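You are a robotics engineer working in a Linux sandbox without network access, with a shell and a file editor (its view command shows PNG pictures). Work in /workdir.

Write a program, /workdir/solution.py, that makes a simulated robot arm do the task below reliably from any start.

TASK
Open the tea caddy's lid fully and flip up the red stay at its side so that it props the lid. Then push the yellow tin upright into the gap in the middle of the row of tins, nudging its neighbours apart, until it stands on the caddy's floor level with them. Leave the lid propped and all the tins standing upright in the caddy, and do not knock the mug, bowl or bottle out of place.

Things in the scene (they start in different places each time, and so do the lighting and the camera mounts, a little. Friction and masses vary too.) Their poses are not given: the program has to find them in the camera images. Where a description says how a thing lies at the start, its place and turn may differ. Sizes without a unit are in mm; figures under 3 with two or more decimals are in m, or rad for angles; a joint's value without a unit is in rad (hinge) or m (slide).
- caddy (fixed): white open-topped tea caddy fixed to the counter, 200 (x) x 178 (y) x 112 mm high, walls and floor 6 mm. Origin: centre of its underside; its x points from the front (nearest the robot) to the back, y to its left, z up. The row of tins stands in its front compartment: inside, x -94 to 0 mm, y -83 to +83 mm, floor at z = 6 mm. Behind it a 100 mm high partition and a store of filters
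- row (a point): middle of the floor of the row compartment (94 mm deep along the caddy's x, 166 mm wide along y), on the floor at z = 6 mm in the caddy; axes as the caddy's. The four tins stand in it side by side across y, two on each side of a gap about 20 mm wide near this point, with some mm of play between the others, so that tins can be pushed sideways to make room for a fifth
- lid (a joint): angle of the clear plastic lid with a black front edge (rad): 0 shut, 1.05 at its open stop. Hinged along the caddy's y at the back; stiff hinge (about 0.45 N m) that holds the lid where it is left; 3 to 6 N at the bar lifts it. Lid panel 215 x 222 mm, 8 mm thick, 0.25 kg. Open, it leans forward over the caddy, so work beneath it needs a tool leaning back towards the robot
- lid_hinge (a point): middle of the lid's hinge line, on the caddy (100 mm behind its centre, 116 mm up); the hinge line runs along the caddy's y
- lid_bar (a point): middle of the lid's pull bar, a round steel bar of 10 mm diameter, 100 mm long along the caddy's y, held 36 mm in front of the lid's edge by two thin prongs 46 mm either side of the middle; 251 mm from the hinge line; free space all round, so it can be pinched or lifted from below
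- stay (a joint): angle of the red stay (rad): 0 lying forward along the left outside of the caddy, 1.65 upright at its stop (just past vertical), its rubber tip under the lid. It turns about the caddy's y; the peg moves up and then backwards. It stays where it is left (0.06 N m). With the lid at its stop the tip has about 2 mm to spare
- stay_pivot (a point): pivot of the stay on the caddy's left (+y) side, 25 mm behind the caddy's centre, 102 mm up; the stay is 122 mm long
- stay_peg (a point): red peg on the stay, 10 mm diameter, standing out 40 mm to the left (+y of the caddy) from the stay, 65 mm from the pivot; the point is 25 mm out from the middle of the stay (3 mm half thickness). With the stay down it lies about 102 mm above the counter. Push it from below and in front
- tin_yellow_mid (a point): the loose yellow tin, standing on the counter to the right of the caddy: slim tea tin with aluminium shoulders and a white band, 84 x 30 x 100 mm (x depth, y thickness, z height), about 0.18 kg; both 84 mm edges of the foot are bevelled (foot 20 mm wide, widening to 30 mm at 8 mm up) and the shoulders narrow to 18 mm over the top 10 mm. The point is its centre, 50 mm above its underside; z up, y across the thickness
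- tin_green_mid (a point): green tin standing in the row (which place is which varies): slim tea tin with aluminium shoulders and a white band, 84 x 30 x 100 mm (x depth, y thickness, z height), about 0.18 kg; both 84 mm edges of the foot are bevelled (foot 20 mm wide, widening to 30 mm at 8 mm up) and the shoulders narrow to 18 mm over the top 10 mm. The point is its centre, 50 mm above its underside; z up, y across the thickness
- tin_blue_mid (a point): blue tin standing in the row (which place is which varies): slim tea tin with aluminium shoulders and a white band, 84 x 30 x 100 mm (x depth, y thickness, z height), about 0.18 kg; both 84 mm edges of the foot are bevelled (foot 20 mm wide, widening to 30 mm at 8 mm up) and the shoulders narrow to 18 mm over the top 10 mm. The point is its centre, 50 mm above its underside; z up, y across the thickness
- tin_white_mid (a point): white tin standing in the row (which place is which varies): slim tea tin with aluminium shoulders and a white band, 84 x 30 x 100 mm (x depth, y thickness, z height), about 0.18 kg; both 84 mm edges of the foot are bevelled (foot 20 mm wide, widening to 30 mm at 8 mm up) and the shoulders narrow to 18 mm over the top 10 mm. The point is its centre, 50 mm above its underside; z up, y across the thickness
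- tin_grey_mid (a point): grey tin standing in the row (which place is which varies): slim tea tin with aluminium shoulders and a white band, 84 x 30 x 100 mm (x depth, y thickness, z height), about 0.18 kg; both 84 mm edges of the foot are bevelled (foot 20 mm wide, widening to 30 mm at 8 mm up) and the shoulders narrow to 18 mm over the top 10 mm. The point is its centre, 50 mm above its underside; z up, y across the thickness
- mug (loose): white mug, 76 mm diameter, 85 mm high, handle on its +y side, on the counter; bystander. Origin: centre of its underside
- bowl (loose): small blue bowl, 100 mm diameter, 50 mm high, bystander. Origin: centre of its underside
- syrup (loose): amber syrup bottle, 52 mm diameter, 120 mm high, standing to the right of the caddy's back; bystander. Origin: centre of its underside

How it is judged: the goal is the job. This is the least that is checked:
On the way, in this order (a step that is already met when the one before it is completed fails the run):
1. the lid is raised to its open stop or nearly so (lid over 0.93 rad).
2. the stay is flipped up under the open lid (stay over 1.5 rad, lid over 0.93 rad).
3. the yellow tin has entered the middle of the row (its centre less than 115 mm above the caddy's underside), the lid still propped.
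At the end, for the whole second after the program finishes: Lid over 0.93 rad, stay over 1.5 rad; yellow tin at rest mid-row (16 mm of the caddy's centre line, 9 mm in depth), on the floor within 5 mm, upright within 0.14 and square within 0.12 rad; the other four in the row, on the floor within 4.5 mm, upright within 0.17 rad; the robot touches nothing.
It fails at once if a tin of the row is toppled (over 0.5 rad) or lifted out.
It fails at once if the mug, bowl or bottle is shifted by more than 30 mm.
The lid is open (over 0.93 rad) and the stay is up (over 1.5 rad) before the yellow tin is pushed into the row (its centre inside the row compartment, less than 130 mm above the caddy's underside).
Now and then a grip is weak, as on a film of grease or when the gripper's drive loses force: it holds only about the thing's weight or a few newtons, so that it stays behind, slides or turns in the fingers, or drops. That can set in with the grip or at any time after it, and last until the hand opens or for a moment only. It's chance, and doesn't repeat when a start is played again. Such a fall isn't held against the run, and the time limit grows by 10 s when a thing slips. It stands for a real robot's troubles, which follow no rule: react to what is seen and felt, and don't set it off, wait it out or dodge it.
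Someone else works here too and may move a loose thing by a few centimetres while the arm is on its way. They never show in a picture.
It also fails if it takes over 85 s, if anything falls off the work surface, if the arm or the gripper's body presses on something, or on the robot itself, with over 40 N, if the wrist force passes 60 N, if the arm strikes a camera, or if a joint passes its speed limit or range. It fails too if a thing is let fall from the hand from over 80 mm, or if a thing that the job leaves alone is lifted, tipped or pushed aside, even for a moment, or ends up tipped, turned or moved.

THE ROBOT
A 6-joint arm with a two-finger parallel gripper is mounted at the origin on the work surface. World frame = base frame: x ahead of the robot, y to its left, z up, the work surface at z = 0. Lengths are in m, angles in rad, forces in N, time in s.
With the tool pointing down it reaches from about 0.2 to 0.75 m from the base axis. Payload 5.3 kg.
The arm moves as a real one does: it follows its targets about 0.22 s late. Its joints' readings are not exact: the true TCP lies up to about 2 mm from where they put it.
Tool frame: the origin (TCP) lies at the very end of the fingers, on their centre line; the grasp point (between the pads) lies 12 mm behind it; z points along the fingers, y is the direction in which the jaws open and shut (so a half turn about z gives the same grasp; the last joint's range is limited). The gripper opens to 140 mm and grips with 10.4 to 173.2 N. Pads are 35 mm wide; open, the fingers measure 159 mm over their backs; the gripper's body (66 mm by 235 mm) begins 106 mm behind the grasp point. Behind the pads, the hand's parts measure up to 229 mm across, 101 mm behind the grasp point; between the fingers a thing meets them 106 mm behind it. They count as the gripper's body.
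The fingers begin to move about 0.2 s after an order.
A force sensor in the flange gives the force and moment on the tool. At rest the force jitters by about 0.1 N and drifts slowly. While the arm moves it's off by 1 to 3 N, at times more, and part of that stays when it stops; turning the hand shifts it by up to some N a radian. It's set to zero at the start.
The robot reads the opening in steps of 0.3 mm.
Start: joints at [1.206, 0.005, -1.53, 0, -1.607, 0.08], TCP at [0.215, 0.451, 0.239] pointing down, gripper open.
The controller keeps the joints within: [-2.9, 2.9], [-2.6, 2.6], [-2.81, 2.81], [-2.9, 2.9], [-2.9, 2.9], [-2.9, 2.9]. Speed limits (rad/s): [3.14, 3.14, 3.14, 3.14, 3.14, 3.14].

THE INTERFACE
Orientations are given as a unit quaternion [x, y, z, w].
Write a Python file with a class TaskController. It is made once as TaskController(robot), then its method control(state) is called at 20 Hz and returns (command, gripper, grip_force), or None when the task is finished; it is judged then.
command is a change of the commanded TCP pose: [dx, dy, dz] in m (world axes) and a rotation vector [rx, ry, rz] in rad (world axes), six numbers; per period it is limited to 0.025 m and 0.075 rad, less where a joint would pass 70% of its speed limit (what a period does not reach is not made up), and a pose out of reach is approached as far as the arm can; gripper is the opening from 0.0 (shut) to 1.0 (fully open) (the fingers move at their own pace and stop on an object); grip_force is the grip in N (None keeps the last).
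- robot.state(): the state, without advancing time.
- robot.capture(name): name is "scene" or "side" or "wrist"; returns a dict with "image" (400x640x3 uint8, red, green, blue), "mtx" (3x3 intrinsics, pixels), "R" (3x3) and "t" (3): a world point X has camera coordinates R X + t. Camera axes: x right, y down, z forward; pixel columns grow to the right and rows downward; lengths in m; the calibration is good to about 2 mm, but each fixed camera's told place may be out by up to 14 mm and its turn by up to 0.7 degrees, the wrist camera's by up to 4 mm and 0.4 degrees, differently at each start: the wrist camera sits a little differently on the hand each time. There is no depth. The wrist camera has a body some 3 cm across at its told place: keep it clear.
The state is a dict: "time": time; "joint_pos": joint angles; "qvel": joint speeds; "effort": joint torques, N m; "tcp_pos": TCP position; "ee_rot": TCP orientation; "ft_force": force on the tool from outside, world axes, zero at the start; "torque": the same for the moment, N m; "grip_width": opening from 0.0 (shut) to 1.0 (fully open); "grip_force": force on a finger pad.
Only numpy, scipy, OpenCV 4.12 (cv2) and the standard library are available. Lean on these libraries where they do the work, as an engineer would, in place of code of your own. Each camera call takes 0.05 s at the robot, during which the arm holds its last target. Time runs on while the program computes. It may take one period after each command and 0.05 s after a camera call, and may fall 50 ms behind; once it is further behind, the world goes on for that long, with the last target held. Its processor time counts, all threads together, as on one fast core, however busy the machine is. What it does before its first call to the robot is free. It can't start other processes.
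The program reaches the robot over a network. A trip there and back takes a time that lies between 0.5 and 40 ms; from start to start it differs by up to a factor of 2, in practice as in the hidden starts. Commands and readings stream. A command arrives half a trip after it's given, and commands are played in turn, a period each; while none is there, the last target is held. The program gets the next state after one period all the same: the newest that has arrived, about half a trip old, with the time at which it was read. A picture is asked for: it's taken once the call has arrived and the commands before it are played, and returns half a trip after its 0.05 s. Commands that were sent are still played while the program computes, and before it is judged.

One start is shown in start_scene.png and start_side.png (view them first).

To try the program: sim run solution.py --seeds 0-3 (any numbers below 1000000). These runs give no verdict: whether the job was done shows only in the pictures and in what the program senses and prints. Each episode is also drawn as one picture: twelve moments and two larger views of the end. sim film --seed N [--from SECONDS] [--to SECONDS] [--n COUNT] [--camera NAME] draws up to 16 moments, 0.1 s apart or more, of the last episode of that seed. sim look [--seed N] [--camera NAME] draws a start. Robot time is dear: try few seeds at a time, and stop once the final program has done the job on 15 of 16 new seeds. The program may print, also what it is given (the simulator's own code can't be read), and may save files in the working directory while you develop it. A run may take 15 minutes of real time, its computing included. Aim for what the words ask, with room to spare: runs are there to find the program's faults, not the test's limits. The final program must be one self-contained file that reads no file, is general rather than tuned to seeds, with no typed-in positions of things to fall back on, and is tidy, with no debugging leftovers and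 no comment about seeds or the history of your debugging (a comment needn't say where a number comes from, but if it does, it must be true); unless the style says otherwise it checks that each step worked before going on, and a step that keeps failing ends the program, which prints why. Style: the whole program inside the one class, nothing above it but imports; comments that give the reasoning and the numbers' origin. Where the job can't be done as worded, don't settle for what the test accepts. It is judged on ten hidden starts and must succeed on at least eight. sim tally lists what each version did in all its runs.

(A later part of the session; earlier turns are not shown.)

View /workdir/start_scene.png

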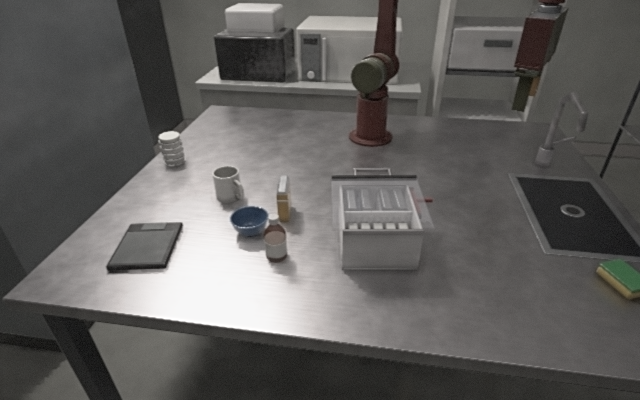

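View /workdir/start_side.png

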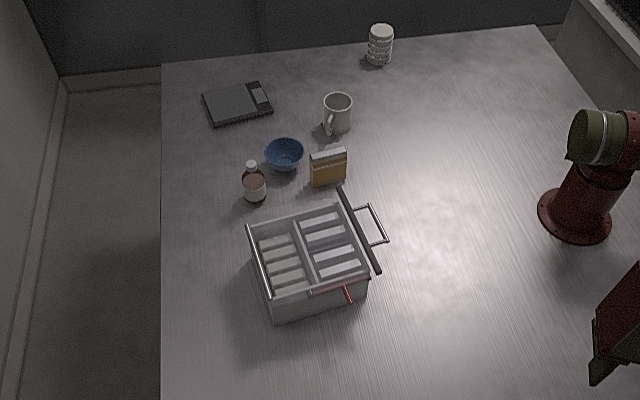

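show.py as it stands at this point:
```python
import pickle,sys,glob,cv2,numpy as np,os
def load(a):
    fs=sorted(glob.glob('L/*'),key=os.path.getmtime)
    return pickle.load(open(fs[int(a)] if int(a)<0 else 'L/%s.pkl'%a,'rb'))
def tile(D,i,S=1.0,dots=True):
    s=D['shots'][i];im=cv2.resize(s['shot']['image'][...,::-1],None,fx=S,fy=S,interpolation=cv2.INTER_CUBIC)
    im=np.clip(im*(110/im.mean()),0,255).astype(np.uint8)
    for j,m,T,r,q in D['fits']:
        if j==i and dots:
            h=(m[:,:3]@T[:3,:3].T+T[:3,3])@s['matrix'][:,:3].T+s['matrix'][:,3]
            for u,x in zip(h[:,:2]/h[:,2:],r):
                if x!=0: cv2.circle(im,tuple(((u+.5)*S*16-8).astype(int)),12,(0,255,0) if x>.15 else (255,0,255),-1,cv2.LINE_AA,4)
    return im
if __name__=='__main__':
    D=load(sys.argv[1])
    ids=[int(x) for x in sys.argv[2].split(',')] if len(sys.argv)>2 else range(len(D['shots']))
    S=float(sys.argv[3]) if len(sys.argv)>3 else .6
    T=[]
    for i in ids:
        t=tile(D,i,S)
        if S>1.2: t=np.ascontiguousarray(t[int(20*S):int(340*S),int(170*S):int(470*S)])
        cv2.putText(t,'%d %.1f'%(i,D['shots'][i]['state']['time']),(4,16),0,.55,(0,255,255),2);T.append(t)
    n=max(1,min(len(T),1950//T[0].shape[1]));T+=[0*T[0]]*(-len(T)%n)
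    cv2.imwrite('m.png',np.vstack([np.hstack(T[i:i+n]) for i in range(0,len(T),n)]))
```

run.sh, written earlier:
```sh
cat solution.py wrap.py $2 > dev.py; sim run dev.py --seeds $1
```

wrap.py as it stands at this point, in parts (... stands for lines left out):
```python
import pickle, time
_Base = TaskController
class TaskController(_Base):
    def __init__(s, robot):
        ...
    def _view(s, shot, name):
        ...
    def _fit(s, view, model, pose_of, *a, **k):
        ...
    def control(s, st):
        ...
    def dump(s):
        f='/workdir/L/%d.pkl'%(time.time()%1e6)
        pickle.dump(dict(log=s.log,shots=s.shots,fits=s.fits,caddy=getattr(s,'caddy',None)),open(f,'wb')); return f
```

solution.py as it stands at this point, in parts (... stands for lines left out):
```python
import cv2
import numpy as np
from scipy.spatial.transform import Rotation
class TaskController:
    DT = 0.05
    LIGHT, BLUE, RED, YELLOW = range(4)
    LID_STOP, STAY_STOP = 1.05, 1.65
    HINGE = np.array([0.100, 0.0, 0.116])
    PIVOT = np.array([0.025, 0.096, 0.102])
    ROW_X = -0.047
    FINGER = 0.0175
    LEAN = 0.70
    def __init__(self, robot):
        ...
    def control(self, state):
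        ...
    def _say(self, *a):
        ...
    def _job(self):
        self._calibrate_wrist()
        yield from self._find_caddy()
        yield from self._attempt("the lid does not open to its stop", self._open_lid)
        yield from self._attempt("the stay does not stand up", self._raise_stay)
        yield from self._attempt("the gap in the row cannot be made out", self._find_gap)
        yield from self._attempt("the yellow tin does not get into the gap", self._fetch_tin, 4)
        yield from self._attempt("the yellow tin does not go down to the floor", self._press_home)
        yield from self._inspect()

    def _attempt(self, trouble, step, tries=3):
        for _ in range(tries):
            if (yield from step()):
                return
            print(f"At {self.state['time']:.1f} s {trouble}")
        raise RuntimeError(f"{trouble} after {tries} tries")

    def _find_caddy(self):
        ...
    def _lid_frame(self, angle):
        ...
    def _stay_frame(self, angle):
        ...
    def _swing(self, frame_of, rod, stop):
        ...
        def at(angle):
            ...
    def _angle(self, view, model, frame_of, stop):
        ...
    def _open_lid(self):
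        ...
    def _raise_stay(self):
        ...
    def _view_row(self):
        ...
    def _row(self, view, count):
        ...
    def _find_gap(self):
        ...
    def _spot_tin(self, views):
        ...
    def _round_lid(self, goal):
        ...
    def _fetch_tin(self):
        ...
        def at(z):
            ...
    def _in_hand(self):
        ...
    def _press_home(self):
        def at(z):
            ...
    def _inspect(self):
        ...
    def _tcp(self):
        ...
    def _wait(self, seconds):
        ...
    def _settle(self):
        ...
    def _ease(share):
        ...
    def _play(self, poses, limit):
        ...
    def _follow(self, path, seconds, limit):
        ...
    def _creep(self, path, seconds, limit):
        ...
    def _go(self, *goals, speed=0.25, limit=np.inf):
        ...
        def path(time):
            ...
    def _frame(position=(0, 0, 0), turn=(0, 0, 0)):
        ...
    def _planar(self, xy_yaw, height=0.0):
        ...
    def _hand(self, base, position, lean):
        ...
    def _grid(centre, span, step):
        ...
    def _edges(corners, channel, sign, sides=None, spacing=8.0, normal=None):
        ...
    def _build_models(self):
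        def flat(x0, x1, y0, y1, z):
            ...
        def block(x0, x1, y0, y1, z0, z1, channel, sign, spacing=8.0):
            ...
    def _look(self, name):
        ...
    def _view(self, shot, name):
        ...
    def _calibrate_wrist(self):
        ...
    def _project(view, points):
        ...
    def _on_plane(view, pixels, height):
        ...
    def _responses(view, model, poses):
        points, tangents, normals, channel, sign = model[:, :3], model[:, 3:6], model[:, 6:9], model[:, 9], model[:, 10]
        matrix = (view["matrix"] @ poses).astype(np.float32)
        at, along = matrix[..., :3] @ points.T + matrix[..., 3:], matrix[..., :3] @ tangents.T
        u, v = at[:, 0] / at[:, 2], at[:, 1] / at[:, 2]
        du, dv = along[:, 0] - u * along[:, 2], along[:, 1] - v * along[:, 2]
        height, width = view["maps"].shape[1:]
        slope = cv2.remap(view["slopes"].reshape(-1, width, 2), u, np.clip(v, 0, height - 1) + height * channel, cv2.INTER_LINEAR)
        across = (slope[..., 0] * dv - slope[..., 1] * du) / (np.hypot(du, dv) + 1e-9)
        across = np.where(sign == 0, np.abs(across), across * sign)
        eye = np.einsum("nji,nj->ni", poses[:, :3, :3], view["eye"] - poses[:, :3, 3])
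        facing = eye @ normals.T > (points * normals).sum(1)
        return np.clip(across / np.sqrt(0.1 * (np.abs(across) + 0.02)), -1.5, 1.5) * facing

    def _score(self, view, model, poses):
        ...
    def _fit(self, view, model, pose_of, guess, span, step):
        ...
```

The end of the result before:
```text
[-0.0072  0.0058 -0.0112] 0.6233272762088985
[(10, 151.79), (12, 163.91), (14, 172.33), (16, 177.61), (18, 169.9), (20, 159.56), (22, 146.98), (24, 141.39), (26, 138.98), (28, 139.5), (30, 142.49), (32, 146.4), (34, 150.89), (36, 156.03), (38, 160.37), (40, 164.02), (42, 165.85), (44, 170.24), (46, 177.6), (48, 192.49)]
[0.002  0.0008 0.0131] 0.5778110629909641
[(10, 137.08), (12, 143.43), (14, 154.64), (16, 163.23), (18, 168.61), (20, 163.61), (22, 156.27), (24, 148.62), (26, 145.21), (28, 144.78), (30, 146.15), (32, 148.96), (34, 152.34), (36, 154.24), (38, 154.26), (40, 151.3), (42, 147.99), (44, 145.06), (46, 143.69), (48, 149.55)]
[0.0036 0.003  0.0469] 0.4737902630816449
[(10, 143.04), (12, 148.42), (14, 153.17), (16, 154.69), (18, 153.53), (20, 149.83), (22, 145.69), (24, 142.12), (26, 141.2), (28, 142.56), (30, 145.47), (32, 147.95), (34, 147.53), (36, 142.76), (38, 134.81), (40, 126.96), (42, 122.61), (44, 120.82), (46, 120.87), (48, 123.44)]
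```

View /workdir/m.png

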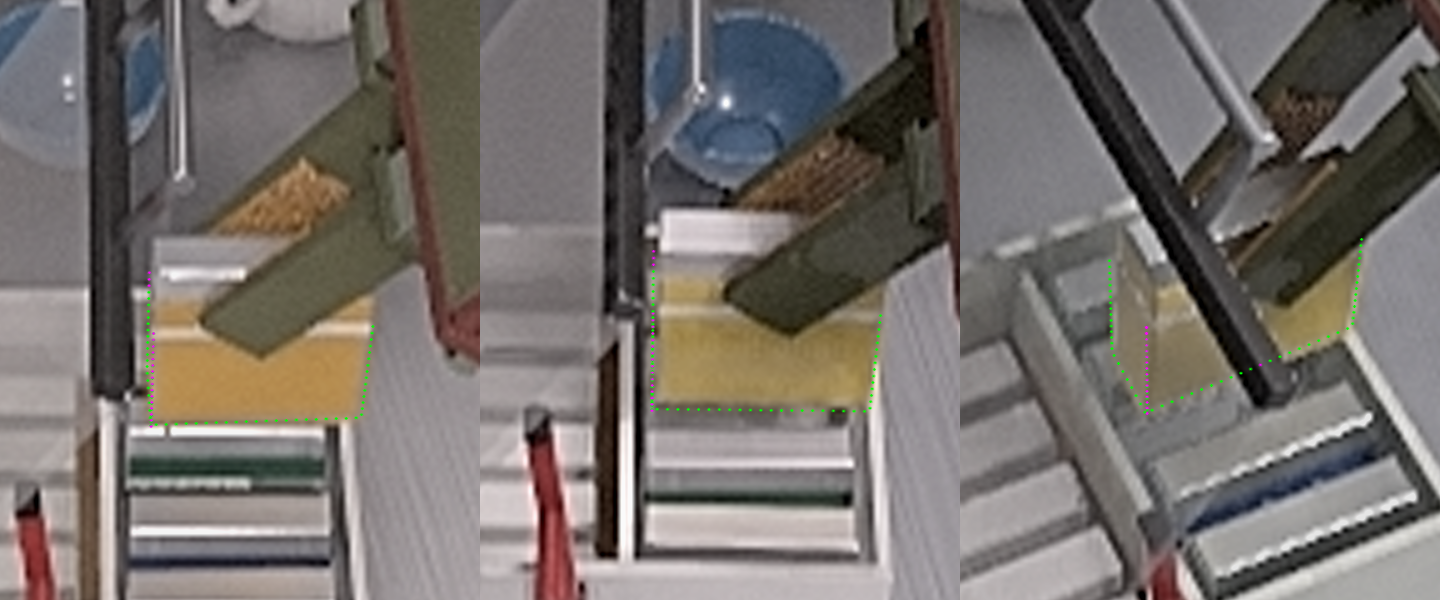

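```bash
cd /workdir; cat > t6.py <<'E'
from show import *
from solution import *
c=TaskController(None)
def flat(x0, x1, y0, y1, z): return [(x0, y0, z), (x1, y0, z), (x1, y1, z), (x0, y1, z)]
def E(x,z,side,sg=1,ch=0,y=(-80,80)): return c._edges(flat(x-(side==1),x+(side==3),*y,z),ch,sg,(side,),3)
for a in ('215269','215271','215276','215022'):
    D=load(a)
    for i,s in enumerate(D['shots']):
        if s['name']!='wrist' or s['mount'] is None or s['state']['grip_width']<.9 or s['state']['time']>22: continue
        c.state=s['state'];c.wrist_shift=s['shift'];c.wrist_mount=s['mount'];v=c._view(s['shot'],'wrist')
        out=[]
        for n,m in dict(pb=E(6,100,1),pf=E(0,100,3),fi=E(-94,112,1),fo=E(-100,112,3),fo0=E(-100,112,3,0),fb=E(-100,0,3,0),bi=E(94,112,3),sb=E(-101,125,1,-1),sf=E(-113,116,3,-1),pgb=E(-35,102,1,1,2,(115,135)),pgf=E(-45,102,3,1,2,(115,135))).items():
            if i>4 and n[:2] in('sb','sf','pg'): continue
            p,q=c._fit(v,m,lambda p:D['caddy']@c._frame(p*(1,0,0)),[0],[.004],[.0005]);out.append('%s %.1f(%.1f)'%(n,p[0]*1000,q))
        for n,y,sd in (('Lo',89,2),('Li',83,0),('Ri',-83,2),('Ro',-89,0)):
            p,q=c._fit(v,c._edges(flat(-90,90,y-(sd==2),y+(sd==0),112),0,1,(sd,),3),lambda p:D['caddy']@c._frame(p*(0,1,0)),[0],[.003],[.0005]);out.append('%s %.1f(%.1f)'%(n,p[0]*1000,q))
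        print(a,i,' '.join(out))
E
python3 t6.py
```

```text
215269 3 pb -0.6(0.7) pf -0.2(0.9) fi -3.5(0.1) fo -3.2(0.6) fo0 -3.2(0.6) fb 0.3(1.0) bi -4.2(0.2) sb 3.6(1.4) sf 4.0(1.3) pgb 1.9(0.9) pgf 1.9(1.0) Lo -0.3(0.9) Li -0.2(0.9) Ri 0.7(0.5) Ro 0.6(0.9)
215269 5 pb -0.2(1.0) pf 0.0(1.3) fi 0.3(1.5) fo 0.7(1.0) fo0 0.7(1.0) fb 1.0(0.9) bi -1.9(0.5) Lo -0.7(1.0) Li -0.5(1.1) Ri 0.8(0.6) Ro 0.7(1.1)
215269 6 pb -0.2(1.0) pf 0.1(1.3) fi 0.5(1.5) fo 0.7(0.9) fo0 0.7(0.9) fb 0.7(0.9) bi -2.8(0.5) Lo -0.7(1.0) Li -0.5(1.1) Ri 0.8(0.6) Ro 0.7(1.1)
215271 3 pb -0.2(0.6) pf 0.2(0.7) fi -4.9(0.2) fo -2.4(0.1) fo0 -4.9(0.8) fb 0.3(0.9) bi -4.2(0.2) sb 3.9(1.4) sf 4.7(1.4) pgb 3.0(0.8) pgf 1.3(0.8) Lo 0.7(0.9) Li 0.8(0.8) Ri 1.2(0.5) Ro 1.2(0.9)
215271 5 pb -0.4(0.8) pf -0.0(0.9) fi 0.6(1.3) fo 3.2(0.0) fo0 0.7(0.6) fb 0.2(0.8) bi -3.4(0.3) Lo -0.4(1.1) Li -0.2(1.0) Ri 0.3(0.7) Ro 0.2(1.3)
215271 6 pb -0.3(0.8) pf 0.0(1.0) fi 0.7(1.2) fo 3.3(-0.0) fo0 0.8(0.6) fb 0.4(0.9) bi -3.3(0.3) Lo -0.4(1.1) Li -0.2(1.0) Ri 0.4(0.7) Ro 0.2(1.3)
215276 3 pb -0.7(0.6) pf -0.1(0.9) fi -4.2(0.1) fo -3.8(0.9) fo0 -3.8(0.9) fb 0.8(0.8) bi 4.9(0.5) sb 2.6(1.3) sf 3.3(1.3) pgb 1.1(0.8) pgf 2.2(1.0) Lo 1.4(0.7) Li -0.6(1.0) Ri 0.8(0.7) Ro 0.7(0.9)
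215276 5 pb 0.5(0.8) pf -0.2(1.2) fi 0.8(1.4) fo 0.9(1.3) fo0 0.9(1.3) fb 0.4(1.2) bi 4.9(0.5) Lo 2.6(-0.1) Li -1.2(1.2) Ri 0.5(0.8) Ro 0.2(1.3)
215276 6 pb -0.3(0.8) pf 0.0(1.3) fi 0.2(1.4) fo 1.1(1.3) fo0 1.1(1.3) fb 0.7(1.2) bi 4.9(0.6) Lo 2.3(-0.1) Li -1.2(1.2) Ri 0.5(0.8) Ro 0.2(1.3)
215022 2 pb 0.1(0.6) pf -0.5(0.8) fi 4.9(0.0) fo 4.9(1.0) fo0 4.9(1.0) fb 0.6(0.7) bi -3.7(0.2) sb 2.2(1.0) sf 2.1(1.2) pgb 2.7(0.8) pgf 1.0(0.7) Lo 0.6(1.1) Li 0.5(1.0) Ri 0.6(0.7) Ro 0.7(1.0)
215022 5 pb 0.0(1.0) pf 0.3(1.0) fi 0.4(1.3) fo 2.6(0.3) fo0 -0.4(0.5) fb 0.5(0.7) bi -2.5(0.1) Lo -0.3(1.0) Li -0.2(1.0) Ri 0.2(0.8) Ro 0.1(1.2)
```

```bash
cd /workdir; cat > solution.py <<'E'
import cv2
import numpy as np
from scipy.spatial.transform import Rotation


class TaskController:
    """Opens and props the tea caddy's lid, then puts the yellow tin into the row.

    The job is one generator that yields the commanded TCP pose (4x4) of every period.
    Things are found by matching edge models, built from their given sizes, to the pictures.
    The hand works leaning back towards the robot, its jaws across the caddy and its camera on top.
    Lengths are in m, except for the corners of the edge models, which are in mm.
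    """

    DT = 0.05
    LIGHT, BLUE, RED, YELLOW = range(4)  # layers of a picture

    # The caddy, in its own frame. The stay's y was measured in pictures; the rest is given.
    HINGE = (0.100, 0.0, 0.116)
    PIVOT = (0.025, 0.096, 0.102)
    LID_STOP, STAY_STOP = 1.05, 1.65
    ROW_X = -0.047  # middle of the row compartment
    ROW_TOP = 0.106  # floor 6 mm + tin 100 mm
    TIN_MID = 0.050  # a tin's centre above its foot

    FINGER = 0.0175  # half the pads' width
    STROKE = 0.140
    TOOL_LENGTH = 0.429  # wrist centre to TCP, fitted to the joint and TCP readings
    LEAN = 0.70  # keeps the wrist camera some 3 cm from the open lid's bar
    CARRY = 0.135  # a carried tin's foot clears the bottle (120 mm) and the caddy (112 mm)

    def __init__(self, robot):
        self.robot = robot
        self.state = self.target = None
        self.opening = self.STROKE
        self.holding = False
        self.wrist_shift, self.wrist_mount = np.zeros(3), None
        self.caddy = self.side_error = self.tin_spot = self.gap = None
        self.lid_angle = self.stay_angle = 0.0
        # The TCP in the frame of the held tin. Gripped this high, the pads still have 26 mm of
        # flat side below the shoulders, centred above the centre of mass so the tin hangs true.
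        self.hold = self._hand(np.eye(4), (0.006, 0, 0.025), self.LEAN)
        self._build_models()
        self.steps = self._job()

    def control(self, state):
        self.state = state
        if self.target is None:
            self.target = self._tcp()
        try:
            pose = next(self.steps)
        except StopIteration:
            return None
        except RuntimeError as error:
            print(f"Stopped at {state['time']:.1f} s: {error}.")
            return None
        turn = Rotation.from_matrix(pose[:3, :3] @ self.target[:3, :3].T).as_rotvec()
        command = np.r_[pose[:3, 3] - self.target[:3, 3], turn]
        self.target = pose
        return command, self.opening / self.STROKE, 50.0  # 50 N is ample for a 2 N tin

    # ------------------------------------------------------------------ the job

    def _job(self):
        self._calibrate_wrist()
        yield from self._find_caddy()
        yield from self._attempt(self._open_lid, "the lid is not at its stop")
        yield from self._attempt(self._raise_stay, "the stay is not up")
        yield from self._find_gap()
        yield from self._attempt(self._fetch_tin, "the yellow tin did not get into the gap", tries=4)
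        yield from self._attempt(self._press_home, "the yellow tin is not level with the row")
        yield from self._inspect()

    def _attempt(self, step, trouble, tries=3):
        for _ in range(tries):
            if (yield from step()):
                return
            self._note(trouble)
        raise RuntimeError(f"{trouble} after {tries} tries")

    def _note(self, text):
        print(f"{self.state['time']:.1f} s: {text}.")

    def _find_caddy(self):
        """Roughly from the side camera, which may be 2 cm out, then finely from the wrist."""
        side = self._look("side")
        # Each small red spot within reach may be the stay's peg: try all turns of the caddy about it.
        red = cv2.morphologyEx(side["layers"][self.RED], cv2.MORPH_TOPHAT, np.ones((11, 11)))
        v, u = np.nonzero(red > 0.15)
        if not len(u):
            raise RuntimeError("the caddy's red stay is not in sight")
        spots = self._on_plane(side, np.c_[u, v], self.PIVOT[2])
        reach = np.hypot(spots[:, 0], spots[:, 1])
        spots = spots[np.argsort(-red[v, u] * ((reach > 0.3) & (reach < 0.85)))[:150]]
        yaws = np.arange(-0.7, 0.71, 0.025)
        guesses = spots[:, None] - Rotation.from_euler("z", yaws).apply([-0.040, 0.125, 0])
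        guesses[..., 2] = yaws
        guesses = guesses.reshape(-1, 3)
        best = guesses[self._score(side, self.shut_model[::2], self._planar(guesses)).argmax()]
        rough, quality = self._fit(side, self.shut_model, self._planar, best, (0.01, 0.01, 0.04), (0.002, 0.002, 0.01))
        if quality < 0.3:
            raise RuntimeError("the side camera does not show the caddy")
        self.caddy = self._planar(rough)
        self.tin_spot = self._spot_tin([side, self._look("scene")])

        for distance in (0.18, 0.21, 0.15):
            yield from self._reach(self._hand(self.caddy, (-distance, 0, 0.21), 0.6), speed=0.35)
            fine, quality = self._fit(self._look("wrist"), self.shut_model, self._planar, rough,
                                      (0.035, 0.035, 0.04), (0.0025, 0.0025, 0.02))
            if quality > 0.45:
                self.caddy = self._planar(fine)
                self.side_error = self._planar(rough) @ np.linalg.inv(self.caddy)
                return
        raise RuntimeError("the wrist camera does not show the caddy")

    # ------------------------------------------------------------------ lid and stay

    def _swing(self, axis, rod, start, stop):
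        """Turns a hinged part to its stop with the shut fingers' upper edge under its 10 mm rod."""
        radius = -rod[0]

        def at(angle):
            centre = (self._hinged(axis, angle) @ np.r_[rod, 1])[:3]
            # The fingers slope, so their friction would jam the rod if they slid deeper under it
            # early in the swing. Drawing them back instead makes the friction help. From about
            # 1 rad on, where the rod moves square to the fingers, it is the other way round.
            overhang = 0.013 + 0.015 * (angle - 1.1) ** 2
            return self._hand(self.caddy, centre, 0.62) @ self._frame((-self.FINGER - 0.005, 0, overhang))

        clear, near, beyond = start - 0.010 / radius, stop - 0.009 / radius, stop + 0.012 / radius
        self.opening = 0.0
        yield from self._go(at(clear) @ self._frame((-0.004, 0, -0.06)))
        yield from self._reach(at(clear), speed=0.08)
        shares = self._ease(np.linspace(0, 1, round((2.4 + 4 * radius) / self.DT)))
        if not (yield from self._play(map(at, clear + shares * (near - clear)), 20.0)):
            yield from self._settle()
            # About 10 mm/s: the arm (5 N/mm, 0.22 s late) then overshoots the limit by some 10 N.
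            yield from self._play(map(at, np.r_[np.linspace(near, beyond, 44), [beyond] * 6]), 6.0)
        yield from self._go(self.target @ self._frame((-0.03, 0, -0.025)))

    def _see_angle(self, view, model, axis, stop):
        """The angle of the lid or the stay; 0 if it cannot be seen raised."""
        (angle,), quality = self._fit(view, model, lambda a: self.caddy @ self._hinged(axis, a[:, 0]),
                                      [stop / 2], [stop / 2 + 0.1], [0.005])
        return angle if quality > 0.15 else 0.0

    def _open_lid(self):
        yield from self._swing(self.HINGE, (-0.251, 0, 0.005), self.lid_angle, self.LID_STOP)
        yield from self._settle()
        self.lid_angle = self._see_angle(self._look("wrist"), self.lid_model, self.HINGE, self.LID_STOP)
        return self.lid_angle > self.LID_STOP - 0.03

    def _raise_stay(self):
        beside = self._hand(self.caddy, (-0.11, 0.122, 0.19), self.LEAN)  # in line with the peg, before the lid
        self.opening = 0.0
        yield from self._go(beside)
        yield from self._swing(self.PIVOT, (-0.065, 0.026, 0), self.stay_angle, self.STAY_STOP)
        yield from self._go(beside)
        view = yield from self._view_row()
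        self.stay_angle = self._see_angle(view, self.stay_model, self.PIVOT, self.STAY_STOP)
        return self.stay_angle > self.STAY_STOP - 0.07

    # ------------------------------------------------------------------ the row

    def _view_row(self, distance=0.10):
        self.opening = self.STROKE  # wide open, the fingers hide none of the row
        yield from self._reach(self._hand(self.caddy, (-distance, 0, 0.16), self.LEAN))
        return self._look("wrist")

    def _see_row(self, view, count):
        """The y of `count` tins from their bright tops, and the weakest of the matches."""
        ys = np.arange(-0.072, 0.0721, 0.0005)
        places = np.outer(ys, (0, 1, 0)) + (self.ROW_X, 0, self.ROW_TOP - self.TIN_MID)
        match = self._score(view, self.top_model, self.caddy @ self._frame(places))
        # Best chain of places that lie a tin's thickness (less 1.5 mm for error) or more apart.
        total, chains = match, np.arange(len(ys))[:, None]
        for _ in range(count - 1):
            options = np.where(ys[:, None] - ys > 0.0285, total, -np.inf)
            total, chains = match + options.max(1), np.c_[chains[options.argmax(1)], np.arange(len(ys))]
        best = chains[total.argmax()]
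        return ys[best], match[best].min()

    def _find_gap(self):
        for distance in (0.10, 0.125, 0.08):  # the tops are metal: another viewpoint, another sheen
            view = yield from self._view_row(distance)
            shift, _ = self._fit(view, self.open_model, lambda p: self.caddy @ self._planar(p), (0, 0, 0),
                                 (0.003, 0.003, 0.01), (0.001, 0.001, 0.01))
            self.caddy = self.caddy @ self._planar(shift)
            row, weakest = self._see_row(view, 4)
            self.gap = row[1:3].mean()
            if weakest > 0.15 and row[2] - row[1] > 0.038:  # 50 mm between centres for a 20 mm gap
                return
        raise RuntimeError("the gap in the row cannot be made out")

    def _inspect(self):
        for distance in (0.10, 0.125, 0.08):
            view = yield from self._view_row(distance)
            # The stay can only be up with the lid above it, so this checks both.
            propped = self._see_angle(view, self.stay_model, self.PIVOT, self.STAY_STOP) > self.STAY_STOP - 0.1
            if propped and self._see_row(view, 5)[1] > 0.15:
                return self._note("done, with the lid propped and five tins in the row")
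        raise RuntimeError("the row does not show five upright tins" if propped else "the stay is no longer up")

    # ------------------------------------------------------------------ the yellow tin

    def _fetch_tin(self):
        tin = yield from self._locate_tin()
        if tin is None or not (yield from self._grip(tin)):
            return False
        lifted = self._lift_off(self.target)
        above = self._over_gap(self.CARRY, self.hold)
        yield from self._reach(lifted, self._before_lid(lifted), above)
        if self._lost():
            return (yield from self._after_drop())
        hold = self._see_hold()
        if hold is not None and (yield from self._insert(hold)):
            return True
        self._note("the tin sits badly in the fingers, so it is set down to be gripped afresh")
        yield from self._go(above, self._before_lid(lifted), lifted)
        yield from self._lower(0.035, speed=0.15)
        if not self._lost():
            yield from self._touch_down(self.hold[2, 3] + self.TIN_MID - 0.01, 0.025, 5.0)
        yield from self._let_go(0.056)
        yield from self._go(self.target @ self._frame((0, 0, -0.11)))
        return False

    def _spot_tin(self, views):
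        """Where on the counter most cameras see the tin's colour, to a couple of centimetres."""
        spots = self._grid((-0.05, -0.24, 0.045), (0.3, 0.36, 0), (0.005, 0.005, 1))  # the caddy and its right
        spots = spots @ self.caddy[:3, :3].T + self.caddy[:3, 3]
        votes = 0
        for view in views:
            # The gripper's olive has less red in it than the tin, the bottle's amber has more.
            red, yellow = view["layers"][self.RED], view["layers"][self.YELLOW]
            mask = ((yellow > 0.3) & (red > 0.12 * yellow) & (red < 0.9 * yellow)).astype(np.float32)
            pixels = self._project(view, spots).astype(np.float32)
            votes = votes + cv2.remap(cv2.GaussianBlur(mask, (0, 0), 5), pixels[None], None, cv2.INTER_LINEAR)[0]
        if votes.max() < 0.1:
            raise RuntimeError("the yellow tin is not in sight")
        return spots[votes.argmax(), :2]

    def _standing(self, xy_yaw):
        return self._planar(xy_yaw, self.TIN_MID)

    def _locate_tin(self):
        """The standing tin's (x, y, yaw), with the hand above it; None if it is not made out."""
        # The first look is from the side, to see one of the broad yellow faces.
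        self.opening = self.STROKE
        hover = self._hand(self._planar(np.r_[self.tin_spot, 0]), (-0.08, -0.07, 0.17), self.LEAN)
        yield from self._reach(self._before_lid(hover), hover)
        view = self._look("wrist")
        self.tin_spot = self._spot_tin([view, self._look("side"), self._look("scene")])
        tin, quality = self._fit(view, self.tin_model, self._standing, np.r_[self.tin_spot, 0],
                                 (0.042, 0.042, 0.72), (0.003, 0.003, 0.08))
        # Someone may move it meanwhile, so look from just above it until two looks agree.
        self.opening = 0.056
        for _ in range(3):
            if quality < 0.25:
                break
            yield from self._reach(self._standing(tin) @ self.hold @ self._frame((0, 0, -0.075)))
            before = tin
            tin, quality = self._fit(self._look("wrist"), self.tin_model, self._standing, tin,
                                     (0.045, 0.045, 0.24), (0.003, 0.003, 0.06))
            self.tin_spot = tin[:2]
            if quality >= 0.25 and np.linalg.norm((tin - before) * (1, 1, 0.05)) < 0.005:
                return tin
        return None

    def _grip(self, tin):
        start = self.target
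        if not (yield from self._go(self._standing(tin) @ self.hold, speed=0.06, limit=8.0)):
            yield from self._settle()
            self.opening = 0.0
            yield from self._wait(0.6)
            if abs(self._width() - 0.030) < 0.003:
                self.holding = True
                return True
            yield from self._let_go(0.056)
        yield from self._go(start)
        return False

    def _let_go(self, opening):
        self.holding, self.opening = False, opening
        yield from self._wait(0.55)

    def _lift_off(self, grip):
        """Straight up, but edging right if the near corner of the gripper's body is under the lid."""
        corner = np.linalg.inv(self.caddy) @ grip @ (0.033, -0.118, -0.118, 1)
        overlap = max(corner[1] + 0.125, 0) if corner[0] > -0.025 else 0  # the lid ends at y -111, x -7 mm
        return self._frame(self.caddy[:3, :3] @ (0, -1.5 * overlap, self.CARRY)) @ grip

    def _before_lid(self, pose):
        """The waypoint, in front of the open lid, between the row and a pose to the caddy's right."""
        waypoint = np.linalg.inv(self.caddy) @ pose
        waypoint[0, 3] = min(waypoint[0, 3], self.ROW_X)
        return self.caddy @ waypoint

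    def _over_gap(self, foot, hold):
        return self.caddy @ self._frame((self.ROW_X, self.gap, foot + self.TIN_MID)) @ hold

    def _after_drop(self):
        """Says whether the lost tin fell into the gap, where it only needs pressing home."""
        self._note("the tin slipped out of the fingers")
        self.holding = False
        self.tin_spot = self.state["tcp_pos"][:2]
        yield from self._settle()
        x, y, _, _ = np.linalg.solve(self.caddy, np.r_[self.state["tcp_pos"], 1])
        return abs(x - self.ROW_X) < 0.02 and abs(y - self.gap) < 0.02

    def _see_hold(self):
        """The hold as the side camera shows it; None if the tin has turned too far to make up for."""
        def slipped(p):
            return self._frame(p[..., :1] * (1, 0, 0) + p[..., 1:2] * (0, 0, 1), p[..., 2:] * (0, 1, 0))

        expected = self.side_error @ self._tcp() @ np.linalg.inv(self.hold)
        slip, quality = self._fit(self._look("side"), self.held_model, lambda p: expected @ slipped(p),
                                  (0, -0.01, 0), (0.024, 0.024, 0.36), (0.002, 0.002, 0.04))
        foot = slipped(slip) @ (0, 0, -self.TIN_MID, 1)
        # Within the fit's own scatter, the close look before gripping is the better knowledge.
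        if quality < 0.2 or (abs(foot[0]) < 0.004 and abs(slip[1]) < 0.007 and abs(slip[2]) < 0.07):
            return self.hold
        self._note("the tin has shifted in the fingers")
        return np.linalg.inv(slipped(slip)) @ self.hold if -0.1 < slip[2] < 0.25 else None

    def _insert(self, hold):
        """Pushes the held tin down the gap and lets go. False, and lifted again, if it catches at the top."""
        yield from self._reach(self._over_gap(0.120, hold))
        # The fingers are too thick to pass between the tins, so they stop 3 mm above their tops.
        lowest = (self.target @ (-self.FINGER, 0, 0, 1))[2]
        end = self.target[2, 3] - lowest + self.ROW_TOP + 0.003
        yield from self._touch_down(end, 0.025, 10.0)
        foot = (self._tcp() @ np.linalg.inv(hold))[2, 3] - self.TIN_MID
        if foot > 0.085 and not self._lost():  # its bevels are not yet past the neighbours' shoulders
            yield from self._go(self._over_gap(self.CARRY, hold))
            return False
        yield from self._settle()
        yield from self._let_go(0.038)
        return True

    def _press_home(self):
        """Presses the tin to the floor with the shut fingers' lower corner, and feels its height there."""
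        def at(height):
            return self._hand(self.caddy, (self.ROW_X, self.gap, height), self.LEAN) @ self._frame((self.FINGER, 0, 0))

        # The tin may have slid home by its weight. If the jaws find it still between them,
        # they go up past the highest its top can be, as they would with the foot on the rim.
        self.opening = 0.0
        yield from self._wait(0.55)
        if self._width() > 0.004:
            yield from self._let_go(0.038)
            yield from self._go(at(0.215), speed=0.1)
            self.opening = 0.0
            yield from self._wait(0.55)
        else:
            yield from self._go(at(max(self.ROW_TOP + 0.008, (self.target @ (-self.FINGER, 0, 0, 1))[2])))
        level = at(self.ROW_TOP)[2, 3]
        for speed, limit in ((0.02, 6.0), (0.008, 20.0)):  # the second, harder push is for a tin that sticks
            touched = yield from self._touch_down(level - 0.007, speed, limit)
            excess = self.state["tcp_pos"][2] - level
            if excess < 0.003:
                break
        yield from self._go(self._frame((0, 0, 0.025)) @ self.target)
        return touched and abs(excess) < 0.004

    # ------------------------------------------------------------------ motion

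    def _tcp(self):
        return self._frame(self.state["tcp_pos"], Rotation.from_quat(self.state["ee_rot"]).as_rotvec())

    def _width(self):
        return self.state["grip_width"] * self.STROKE

    def _lost(self):
        return self.holding and self._width() < 0.012  # even the tin's top is 18 mm thick

    def _wait(self, seconds):
        for _ in range(round(seconds / self.DT)):
            yield self.target

    def _settle(self):
        yield from self._wait(0.25)
        for _ in range(14):
            if np.abs(self.state["qvel"]).max() < 0.01:
                break
            yield self.target

    @staticmethod
    def _ease(share):
        return (1 - np.cos(np.pi * np.clip(share, 0, 1))) / 2

    def _play(self, poses, limit):
        """Commands the poses in turn. True if cut short by a force change over `limit` or a lost tin."""
        rest = self.state["ft_force"]
        for pose in poses:
            if self._lost():
                return True
            if np.linalg.norm(self.state["ft_force"] - rest) > limit:
                # The target runs ahead of the arm: take it back, or the force would go on rising.
                lead = self.target[:3, 3] - self.state["tcp_pos"]
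                count = int(np.linalg.norm(lead) / 0.01) + 1
                for _ in range(count):
                    yield self._frame(-lead / count) @ self.target
                return True
            yield pose
        return False

    def _lower(self, foot, speed):
        goal = self.target.copy()
        goal[2, 3] = foot + self.TIN_MID + self.hold[2, 3]
        yield from self._reach(goal, speed=speed)

    def _touch_down(self, height, speed, limit):
        """Goes straight down at a steady speed until the TCP is at `height`, or True on contact."""
        start, depth = self.target, self.target[2, 3] - height
        drops = (np.arange(self.DT, depth / speed + 0.35, self.DT) * speed).clip(max=depth)  # 0.35 s for the lag
        return (yield from self._play((self._frame((0, 0, -drop)) @ start for drop in drops), limit))

    def _duration(self, start, goal, turn, speed):
        """The time for a straight move, such that no joint comes near the controller's speed clamp."""
        distance = np.linalg.norm(goal[:3, 3] - start[:3, 3])
        # With the tool leaning, the wrist centre passes close to the base, where joints 1, 4 and 6 turn fast.
        wrist = np.linspace(*[(pose @ (0, 0, -self.TOOL_LENGTH, 1))[:2] for pose in (start, goal)], 11)
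        sweep = np.abs(np.diff(np.unwrap(np.arctan2(wrist[:, 1], wrist[:, 0])))).max() * 10
        return max(distance / speed, np.sqrt(distance / 0.15), np.linalg.norm(turn) / 0.7, sweep / 0.7, self.DT)

    def _go(self, *goals, speed=0.25, limit=np.inf):
        """Straight, eased legs through the goals; each starts in the last quarter of the one before."""
        origin = start = self.target
        legs, clock = [], 0.0
        for goal in goals:
            turn = Rotation.from_matrix(start[:3, :3].T @ goal[:3, :3]).as_rotvec()
            shift = goal[:3, 3] - start[:3, 3]
            if np.linalg.norm(np.r_[shift, turn]) > 1e-6:
                seconds = self._duration(start, goal, turn, speed)
                begin = clock - 0.25 * min(seconds, legs[-1][1]) if legs else 0.0
                legs.append((begin, seconds, shift, turn))
                start, clock = goal, begin + seconds

        def path(time):
            pose = origin
            for begin, seconds, shift, turn in legs:
                share = self._ease((time - begin) / seconds)
                pose = self._frame(share * shift) @ pose @ self._frame(turn=share * turn)
            return pose

        return (yield from self._play(map(path, np.arange(self.DT, clock + self.DT, self.DT)), limit))

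    def _reach(self, *goals, speed=0.25):
        """Moves and comes to rest. Motion that the controller cut off is lost, so it is made up here."""
        if (yield from self._go(*goals, speed=speed)):
            return
        yield from self._settle()
        if np.linalg.norm(self.state["tcp_pos"] - goals[-1][:3, 3]) > 0.004:
            yield from self._wait(0.3)
            self.target = self._tcp()
            yield from self._go(goals[-1], speed=speed)
            yield from self._settle()

    # ------------------------------------------------------------------ poses (single or stacked)

    @staticmethod
    def _frame(position=(0, 0, 0), turn=(0, 0, 0)):
        position, turn = np.asarray(position, float), np.asarray(turn, float)
        pose = np.zeros(np.broadcast_shapes(position.shape, turn.shape)[:-1] + (4, 4))
        pose[..., :3, :3] = Rotation.from_rotvec(turn).as_matrix()
        pose[..., :3, 3] = position
        pose[..., 3, 3] = 1
        return pose

    def _planar(self, xy_yaw, height=0.0):
        return self._frame(np.multiply(xy_yaw, (1, 1, 0)) + (0, 0, height), np.multiply(xy_yaw, (0, 0, 1)))

    def _hinged(self, axis, angle):
        return self._frame(axis, np.multiply.outer(angle, (0, 1, 0)))

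    def _hand(self, base, position, lean):
        """The TCP at `position` in `base`, pointing down and, by `lean`, along its x; jaws along its y."""
        return base @ self._frame(position, (0, -lean, 0)) @ np.diag([1.0, -1, -1, 1])

    @staticmethod
    def _grid(centre, span, step):
        axes = [c + s * np.arange(-round(r / s), round(r / s) + 1) for c, r, s in zip(centre, span, step)]
        return np.stack(np.meshgrid(*axes), -1).reshape(-1, len(axes))

    # ------------------------------------------------------------------ vision

    @staticmethod
    def _edges(corners, layer, sign, sides=None, spacing=8.0, normal=None):
        """Samples along the sides of a face whose corners run anticlockwise, seen from outside.

        A row holds point, direction, face normal, layer and sign: +1 if the face is stronger in
        that layer than its surroundings, -1 if weaker, 0 if either. Two like faces that are both
        in view cancel along the side they share, which leaves a body's outline.
        """
        corners = np.array(corners, float)
        if normal is None:
            normal = np.cross(corners[1] - corners[0], corners[2] - corners[1])
        rows = []
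        for i in range(len(corners)) if sides is None else sides:
            along = corners[(i + 1) % len(corners)] - corners[i]
            count = max(2, round(np.linalg.norm(along) / spacing))
            rows += [np.r_[(corners[i] + along * (k + 0.5) / count) / 1000, along, normal, layer, sign]
                     for k in range(count)]
        return np.array(rows, np.float32)

    def _build_models(self):
        """The given sizes; those of the lid's black edge, the tin's band and the fingers are from pictures."""
        edges = self._edges

        def flat(x0, x1, y0, y1, z):
            return [(x0, y0, z), (x1, y0, z), (x1, y1, z), (x0, y1, z)]

        def walls(x0, x1, y0, y1, z0, z1):
            low, high = flat(x0, x1, y0, y1, z0), flat(x0, x1, y0, y1, z1)
            return [[low[i - 1], low[i], high[i], high[i - 1]] for i in range(4)]

        def block(x0, x1, y0, y1, z0, z1, layer, sign, spacing=8.0):
            faces = walls(x0, x1, y0, y1, z0, z1) + [flat(x0, x1, y0, y1, z1), flat(x0, x1, y0, y1, z0)[::-1]]
            return np.vstack([edges(face, layer, sign, spacing=spacing) for face in faces])

        rim = [edges(flat(-94, 94, 83, 89, 112), self.LIGHT, 1, (0, 2)),
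               edges(flat(-94, 94, -89, -83, 112), self.LIGHT, 1, (0, 2)),
               edges(flat(0, 6, -80, 80, 100), self.LIGHT, 1, (1, 3))]
        self.open_model = np.vstack(rim + [edges(flat(-100, -94, -80, 80, 112), self.LIGHT, 1, (1,))])
        self.shut_model = np.vstack(rim + [edges(flat(-110, -98, -111, 111, 125), self.LIGHT, -1, (0, 1, 2)),
                                           edges(flat(-110, -98, -111, 111, 116), self.LIGHT, -1, (3,)),
                                           edges(flat(-45, -35, 112, 139, 102), self.RED, 1, (1, 2, 3), 4)])
        self.lid_model = block(-210, -198, -111, 111, 0, 9, self.LIGHT, -1)
        self.stay_model = np.vstack([block(-69, -61, 3, 43, -4, 4, self.RED, 1, 4),
                                     block(-110, -10, -3, 3, -5, 5, self.RED, 1)])

        self.top_model = edges(flat(-36, 36, -9, 9, 50), self.LIGHT, 1, (0, 2), 3)
        shoulders = [[(42 * s, 15 * s, 40), (-42 * s, 15 * s, 40), (-42 * s, 9 * s, 50)] for s in (1, -1)]
        self.tin_model = np.vstack([edges(flat(-42, 42, -9, 9, 50), self.LIGHT, 0, spacing=5)]
                                   + [edges(face, self.LIGHT, 0, (0,)) for face in shoulders]
                                   + [edges(face, self.YELLOW, 1) for face in walls(-42, 42, -15, 15, -44, 40)])
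        # A finger hides much of a held tin above its white band.
        self.held_model = np.vstack([edges(face, self.YELLOW, 1, (0, 1, 3), 4) for face in walls(-42, 42, -15, 15, -44, 15)]
                                    + [edges(face, self.BLUE, 1, (0, 2)) for face in walls(-42, 42, -15, 15, 15, 22)])

        finger = np.array([(15.6, 83.7, -70), (15.6, 79.3, 0), (15.6, 73, 0),
                           (14.8, 70, -3), (-14.8, 70, -3), (-14.8, 70, -50)])
        self.finger_model = np.vstack([edges(finger * (1, s, 1), self.BLUE, -s, (side,), spacing, normal=(1, 0, -1))
                                       for s in (1, -1) for side, spacing in ((0, 8), (1, 1), (3, 4), (4, 6))])

    def _look(self, name):
        """A picture as layers, their slopes and the projection. Colours are ratios, to suit any light."""
        shot, wrist = self.robot.capture(name), name == "wrist"
        r, g, b = cv2.split(cv2.GaussianBlur(shot["image"].astype(np.float32), (0, 0), 1.0))
        layers = np.array([(r + g + b) / 3, b, 2 * (r - g) / (r + 15), 2 * (np.minimum(r, g) - b) / (g + 15)])
        slopes = np.zeros(layers.shape + (2,), np.float32)
        for k, layer in enumerate(layers):
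            scale = cv2.blur(layer, (9, 9)) + 15 if k in (self.LIGHT, self.BLUE) else 1
            for axis in (0, 1):
                slope = cv2.Sobel(layer, -1, 1 - axis, axis, scale=1 / 8) / scale
                slopes[k, 2:-2, 2:-2, axis] = slope[2:-2, 2:-2]
        extrinsic = np.eye(4)
        extrinsic[:3] = np.c_[shot["R"], shot["t"] + self.wrist_shift * wrist]
        view = {"layers": layers, "slopes": slopes, "extrinsic": extrinsic,
                "matrix": shot["mtx"] @ extrinsic[:3], "eye": np.linalg.inv(extrinsic)[:3, 3]}
        if wrist and self.wrist_mount is not None:
            self._blank_hand(view)
        return view

    def _blank_hand(self, view):
        """Takes the fingers and the gripper's body out of a wrist picture."""
        hand, jaw = np.linalg.solve(view["extrinsic"], self.wrist_mount), self._width() / 2
        section = ((jaw - 0.001, 0.001), (jaw + 0.011, 0.001), (jaw - 0.001, -0.11), (jaw + 0.018, -0.11))
        parts = [[(x, s * y, z) for x in (-0.018, 0.018) for y, z in section] for s in (1, -1)]
        parts.append([(x, y, -0.118) for x in (-0.01, 0.034) for y in (-0.12, 0.12)])
        hidden = np.zeros(view["layers"].shape[1:], np.uint8)
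        for part in parts:
            pixels = self._project(view, np.array(part) @ hand[:3, :3].T + hand[:3, 3])
            cv2.fillConvexPoly(hidden, cv2.convexHull(pixels.round().astype(np.int32)), 1)
        view["slopes"][:, hidden > 0] = 0
        view["layers"][:, hidden > 0] = 0

    def _calibrate_wrist(self):
        """The wrist camera's told place may be 4 mm out; where it sees the open fingers shows by how much."""
        view, hand = self._look("wrist"), self._tcp()
        shift, quality = self._fit(view, self.finger_model, lambda p: hand @ self._frame(p),
                                   (0, 0, 0), [0.007] * 3, [0.001] * 3)
        self.wrist_mount = view["extrinsic"] @ hand
        if quality > 0.4:
            self.wrist_shift = self.wrist_mount[:3, :3] @ shift
            self.wrist_mount[:3, 3] += self.wrist_shift

    @staticmethod
    def _project(view, points):
        pixels = points @ view["matrix"][:, :3].T + view["matrix"][:, 3]
        return pixels[..., :2] / pixels[..., 2:]

    @staticmethod
    def _on_plane(view, pixels, height):
        rays = np.linalg.solve(view["matrix"][:, :3], np.c_[pixels, np.ones(len(pixels))].T).T
        return view["eye"] + rays * (height - view["eye"][2]) / rays[:, 2:]

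    @staticmethod
    def _responses(view, model, poses):
        """For each pose and sample, the picture's slope across the edge: about 1 if crisp, 0 if unseen."""
        points, directions, normals, layer, sign = np.split(model, (3, 6, 9, 10), axis=1)
        matrix = (view["matrix"] @ poses).astype(np.float32)
        at, along = matrix[..., :3] @ points.T + matrix[..., 3:], matrix[..., :3] @ directions.T
        u, v = at[:, 0] / at[:, 2], at[:, 1] / at[:, 2]
        du, dv = along[:, 0] - u * along[:, 2], along[:, 1] - v * along[:, 2]
        height, width = view["layers"].shape[1:]
        slope = cv2.remap(view["slopes"].reshape(-1, width, 2), u,
                          np.clip(v, 0, height - 1) + height * layer.T, cv2.INTER_LINEAR)
        across = (slope[..., 0] * dv - slope[..., 1] * du) / (np.hypot(du, dv) + 1e-9)
        across = np.where(sign.T == 0, np.abs(across), across * sign.T)
        eye = np.einsum("nji,nj->ni", poses[:, :3, :3], view["eye"] - poses[:, :3, 3])
        facing = eye @ normals.T > (points * normals).sum(1)
        # The root and the cap keep one glaring edge from outvoting many faint ones.
        return np.clip(across / np.sqrt(0.1 * (np.abs(across) + 0.02)), -1.5, 1.5) * facing

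    def _score(self, view, model, poses):
        batches = np.array_split(poses, len(poses) // 2000 + 1)
        return np.concatenate([self._responses(view, model, batch).mean(1) for batch in batches])

    def _fit(self, view, model, pose_of, guess, span, step):
        """Grid search, refined four times. Returns the parameters and the mean response of what is in view."""
        step = np.array(step, float)
        for _ in range(5):
            options = self._grid(guess, span, step)
            guess, span, step = options[self._score(view, model, pose_of(options)).argmax()], step, step / 2
        responses = self._responses(view, model, pose_of(guess[None]))
        return guess, responses.sum() / max(np.count_nonzero(responses), 10)
E
cat > wrap.py <<'E'

import pickle, time, sys
_Base = TaskController
class _Spy:
    def __init__(s,r): s.r=r
    def capture(s,n): s.last=s.r.capture(n); return s.last
class TaskController(_Base):
    def __init__(s, robot):
        s.log=[]; s.shots=[]; s.fits=[]
        super().__init__(_Spy(robot))
    def say(s,*a): print(f"   {s.state['time']:.1f}", *[np.round(x, 4) if isinstance(x, (np.ndarray, float, np.floating)) else x for x in a])
    def _look(s, name):
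        v=super()._look(name); v['id']=len(s.shots)
        s.shots.append(dict(name=name,shot=s.robot.last,state=s.state,shift=s.wrist_shift.copy(),mount=None if s.wrist_mount is None else s.wrist_mount.copy(),matrix=v['matrix'],caddy=s.caddy))
        return v
    def _fit(s, view, model, pose_of, *a, **k):
        p,q=super()._fit(view,model,pose_of,*a,**k)
        T=pose_of(p[None]); s.fits.append((view['id'],model,T[0],s._responses(view,model,T)[0],q))
        s.say('#%d'%view['id'],[n for n,m in vars(s).items() if m is model][0][:-6],p,round(float(q),2))
        return p,q
    def _see_row(s,*a):
        r=super()._see_row(*a); s.say('row',*r); return r
    def _touch_down(s,*a):
        f0=s.state['ft_force']; n=len(s.log)
        r=yield from super()._touch_down(*a)
        s.say('down',r,'z',s.state['tcp_pos'][2],'goal',a[0],'maxF',round(max([np.linalg.norm(l[0]['ft_force']-f0) for l in s.log[n:]]+[0]),1),'w',round(s._width()*1000,1)); return r
    def control(s, st):
        try: r=super().control(st)
        except Exception:
            import traceback; print(traceback.format_exc()); r=None
        g=s.steps; names=[]
        while g is not None and getattr(g,'gi_frame',None) is not None:
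            names.append(g.gi_code.co_name); g=g.gi_yieldfrom
        s.log.append((st,s.target,s.opening,'/'.join(names[2:])))
        if st['time']>84: r=None
        if r is None:
            for n in ('wrist','side','scene'): s._look(n)
            f='/workdir/L/%d.pkl'%(time.time()*10%1e6)
            pickle.dump(dict(log=s.log,shots=s.shots,fits=s.fits,caddy=s.caddy,side_error=s.side_error),open(f,'wb'))
            print('END',st['time'],f)
        return r
E
bash run.sh 0-4
```

```text
seed 0: ran (43.35 s, 0.34 s of it while the program computed)
  peaks (forces smoothed over 0.04 s; joint_speed as a share of its limit): {'wrist_N': 15.03, 'joint_speed': 0.53}
  printed:
       0.0 #0 finger [-0.0013  0.0018 -0.0006] 1.06
       0.0 #1 shut [ 0.6119 -0.0146 -0.1881] 0.89
       3.0 #3 shut [ 0.6161 -0.0223 -0.1944] 0.89
       11.4 #4 lid [1.0725] 0.45
       22.0 #5 stay [1.6381] 0.49
       22.3 #6 open [-0.0006 -0.001   0.0025] 0.99
       22.3 row [-0.06   -0.0235  0.0155  0.0615] 0.601
       25.7 #7 tin [ 0.5898 -0.3293  0.    ] 0.52
       27.2 #10 tin [ 0.59   -0.3293 -0.0112] 0.62
       33.2 #11 held [ 0.0055 -0.0012  0.01  ] 0.58
    33.2 s: the tin has shifted in the fingers.
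       37.5 down False z 0.122 goal 0.1204 maxF 6.6 w 29.6
       40.1 down True z 0.1163 goal 0.1103 maxF 10.6 w 0.6
       41.8 #12 stay [1.6481] 0.48
       41.8 row [-0.065  -0.0325  0.001   0.031   0.061 ] 0.5672
    41.8 s: done, with the lid propped and five tins in the row.
    END 41.7833 /workdir/L/156026.pkl
seed 1: ran (85.55 s, 1.22 s of it while the program computed)
  peaks (forces smoothed over 0.04 s; joint_speed as a share of its limit): {'wrist_N': 14.14, 'joint_speed': 0.4}
  printed:
       0.0 #0 finger [-0.0012 -0.0019  0.    ] 1.33
       0.0 #1 shut [0.5884 0.1459 0.1756] 0.93
       3.0 #3 shut [0.5894 0.1476 0.1756] 0.89
       11.5 #4 lid [1.0769] 0.39
       22.3 #5 stay [1.6491] 0.46
       22.6 #6 open [ 0.0005 -0.0006  0.0056] 1.02
       22.6 row [-0.0615 -0.027   0.0265  0.061 ] 0.753
       25.9 #7 tin [ 0.5919 -0.2929  0.06  ] 0.61
       27.3 #10 tin [ 0.5921 -0.2931  0.0525] 0.64
       32.9 #11 held [-0.0029  0.0018 -0.1775] 0.43
    32.9 s: the tin has shifted in the fingers.
    32.9 s: the tin sits badly in the fingers, so it is set down to be gripped afresh.
       38.1 down True z 0.0755 goal 0.065 maxF 7.7 w 29.6
    39.5 s: the yellow tin did not get into the gap.
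       40.6 #12 tin [ 0.5934 -0.2936  0.055 ] 0.63
       42.2 #15 tin [ 0.594  -0.2936  0.0512] 0.64
       47.9 #16 held [-0.0041 -0.0011 -0.1725] 0.4
    47.9 s: the tin has shifted in the fingers.
    47.9 s: the tin sits badly in the fingers, so it is set down to be gripped afresh.
       53.0 down True z 0.0784 goal 0.065 maxF 10.1 w 29.6
    54.5 s: the yellow tin did not get into the gap.
       55.5 #17 tin [ 0.5943 -0.2939  0.055 ] 0.63
       57.1 #20 tin [ 0.5949 -0.2939  0.0512] 0.64
       62.8 #21 held [-0.003   0.0018 -0.1775] 0.43
    62.8 s: the tin has shifted in the fingers.
    62.8 s: the tin sits badly in the fingers, so it is set down to be gripped afresh.
       67.9 down True z 0.0756 goal 0.065 maxF 8.3 w 29.6
    69.4 s: the yellow tin did not get into the gap.
       70.5 #22 tin [ 0.5961 -0.2943  0.05  ] 0.63
       72.0 #25 tin [ 0.5966 -0.2945  0.05  ] 0.64
       77.7 #26 held [-0.0028  0.0024 -0.18  ] 0.43
    77.7 s: the tin has shifted in the fingers.
    77.7 s: the tin sits badly in the fingers, so it is set down to be gripped afresh.
       82.8 down True z 0.0755 goal 0.065 maxF 8.4 w 29.6
    END 84.025 /workdir/L/156617.pkl
seed 2: ran (41.52 s, 0.23 s of it while the program computed)
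  peaks (forces smoothed over 0.04 s; joint_speed as a share of its limit): {'wrist_N': 15.16, 'joint_speed': 0.65}; upsets: ['tin_yellow was moved 19 mm at 23.0 s']
  printed:
       0.0 #0 finger [-0.0019  0.001  -0.0001] 0.78
       0.0 #1 shut [ 0.6323  0.014  -0.1644] 0.92
       2.7 #3 shut [ 0.6145 -0.0044 -0.1744] 0.95
       11.2 #4 lid [1.0653] 0.55
       21.6 #5 stay [1.6341] 0.47
       21.9 #6 open [-0.0002 -0.0002  0.0031] 1.04
       21.9 row [-0.0595 -0.024   0.026   0.062 ] 1.0748
       24.6 #7 tin [ 0.5083 -0.1923  0.28  ] 0.84
       26.2 #10 tin [ 0.5087 -0.1925  0.28  ] 0.79
       31.4 #11 held [ 0.0012 -0.0035  0.005 ] 0.55
       35.8 down False z 0.1215 goal 0.1203 maxF 1.4 w 29.6
       38.2 down True z 0.1163 goal 0.1103 maxF 7.5 w 0.6
       39.9 #12 stay [1.6431] 0.48
       39.9 row [-0.061  -0.0315 -0.0015  0.0285  0.062 ] 0.9671
    39.9 s: done, with the lid propped and five tins in the row.
    END 39.9 /workdir/L/156106.pkl
seed 3: ran (44.68 s, 0.2 s of it while the program computed)
  peaks (forces smoothed over 0.04 s; joint_speed as a share of its limit): {'wrist_N': 16.83, 'joint_speed': 0.39}; upsets: ['tin_yellow was moved 25 mm at 24.9 s']
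  printed:
       0.0 #0 finger [ 0.0014  0.0002 -0.0028] 0.96
       0.0 #1 shut [0.5885 0.0336 0.025 ] 0.63
       3.9 #3 shut [0.5871 0.0342 0.0263] 0.92
       12.4 #4 lid [1.0694] 0.56
       23.0 #5 stay [1.6669] 0.38
       23.4 #6 open [ 0.0006 -0.0006  0.0056] 0.88
       23.4 row [-0.0615 -0.0265  0.025   0.061 ] 1.1981
       27.2 #7 tin [ 0.4424 -0.3579 -0.1   ] 0.66
       28.8 #10 tin [ 0.4428 -0.3567 -0.0888] 0.68
       34.6 #11 held [-0.0012 -0.0021  0.015 ] 0.45
       38.9 down False z 0.1214 goal 0.1203 maxF 1.3 w 29.6
       41.4 down True z 0.1165 goal 0.1103 maxF 11.8 w 0.6
       43.1 #12 stay [1.6706] 0.38
       43.1 row [-0.0625 -0.0325 -0.003   0.027   0.0605] 1.1501
    43.1 s: done, with the lid propped and five tins in the row.
    END 43.0833 /workdir/L/156080.pkl
seed 4: ran (43.47 s, 0.31 s of it while the program computed)
  peaks (forces smoothed over 0.04 s; joint_speed as a share of its limit): {'wrist_N': 14.62, 'joint_speed': 0.51}
  printed:
       0.0 #0 finger [0.0014 0.0011 0.0031] 1.35
       0.0 #1 shut [ 0.6391  0.0439 -0.1612] 0.99
       2.7 #3 shut [ 0.6391  0.0423 -0.1687] 0.88
       11.2 #4 lid [1.0747] 0.39
       21.9 #5 stay [1.6384] 0.52
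       22.2 #6 open [ 0.0001 -0.0006  0.0012] 1.02
       22.2 row [-0.0615 -0.025   0.026   0.063 ] 0.7497
       26.0 #7 tin [ 0.4549 -0.3433 -0.175 ] 0.38
       27.7 #10 tin [ 0.4543 -0.3433 -0.1562] 0.57
       33.4 #11 held [0.0031 0.0001 0.0425] 0.37
       37.7 down False z 0.1215 goal 0.1203 maxF 1.2 w 29.6
       40.2 down True z 0.1163 goal 0.1103 maxF 8.3 w 0.6
       41.9 #12 stay [1.6375] 0.52
       41.9 row [-0.0615 -0.0265  0.0035  0.0335  0.0635] 0.7903
    41.9 s: done, with the lid propped and five tins in the row.
    END 41.85 /workdir/L/156711.pkl
seed 0 drawn, picture: /workdir/pics/film_25_0.png
seed 1 drawn, picture: /workdir/pics/film_25_1.png
seed 2 drawn, picture: /workdir/pics/film_25_2.png
seed 3 drawn, picture: /workdir/pics/film_25_3.png
seed 4 drawn, picture: /workdir/pics/film_25_4.png
5 run
```

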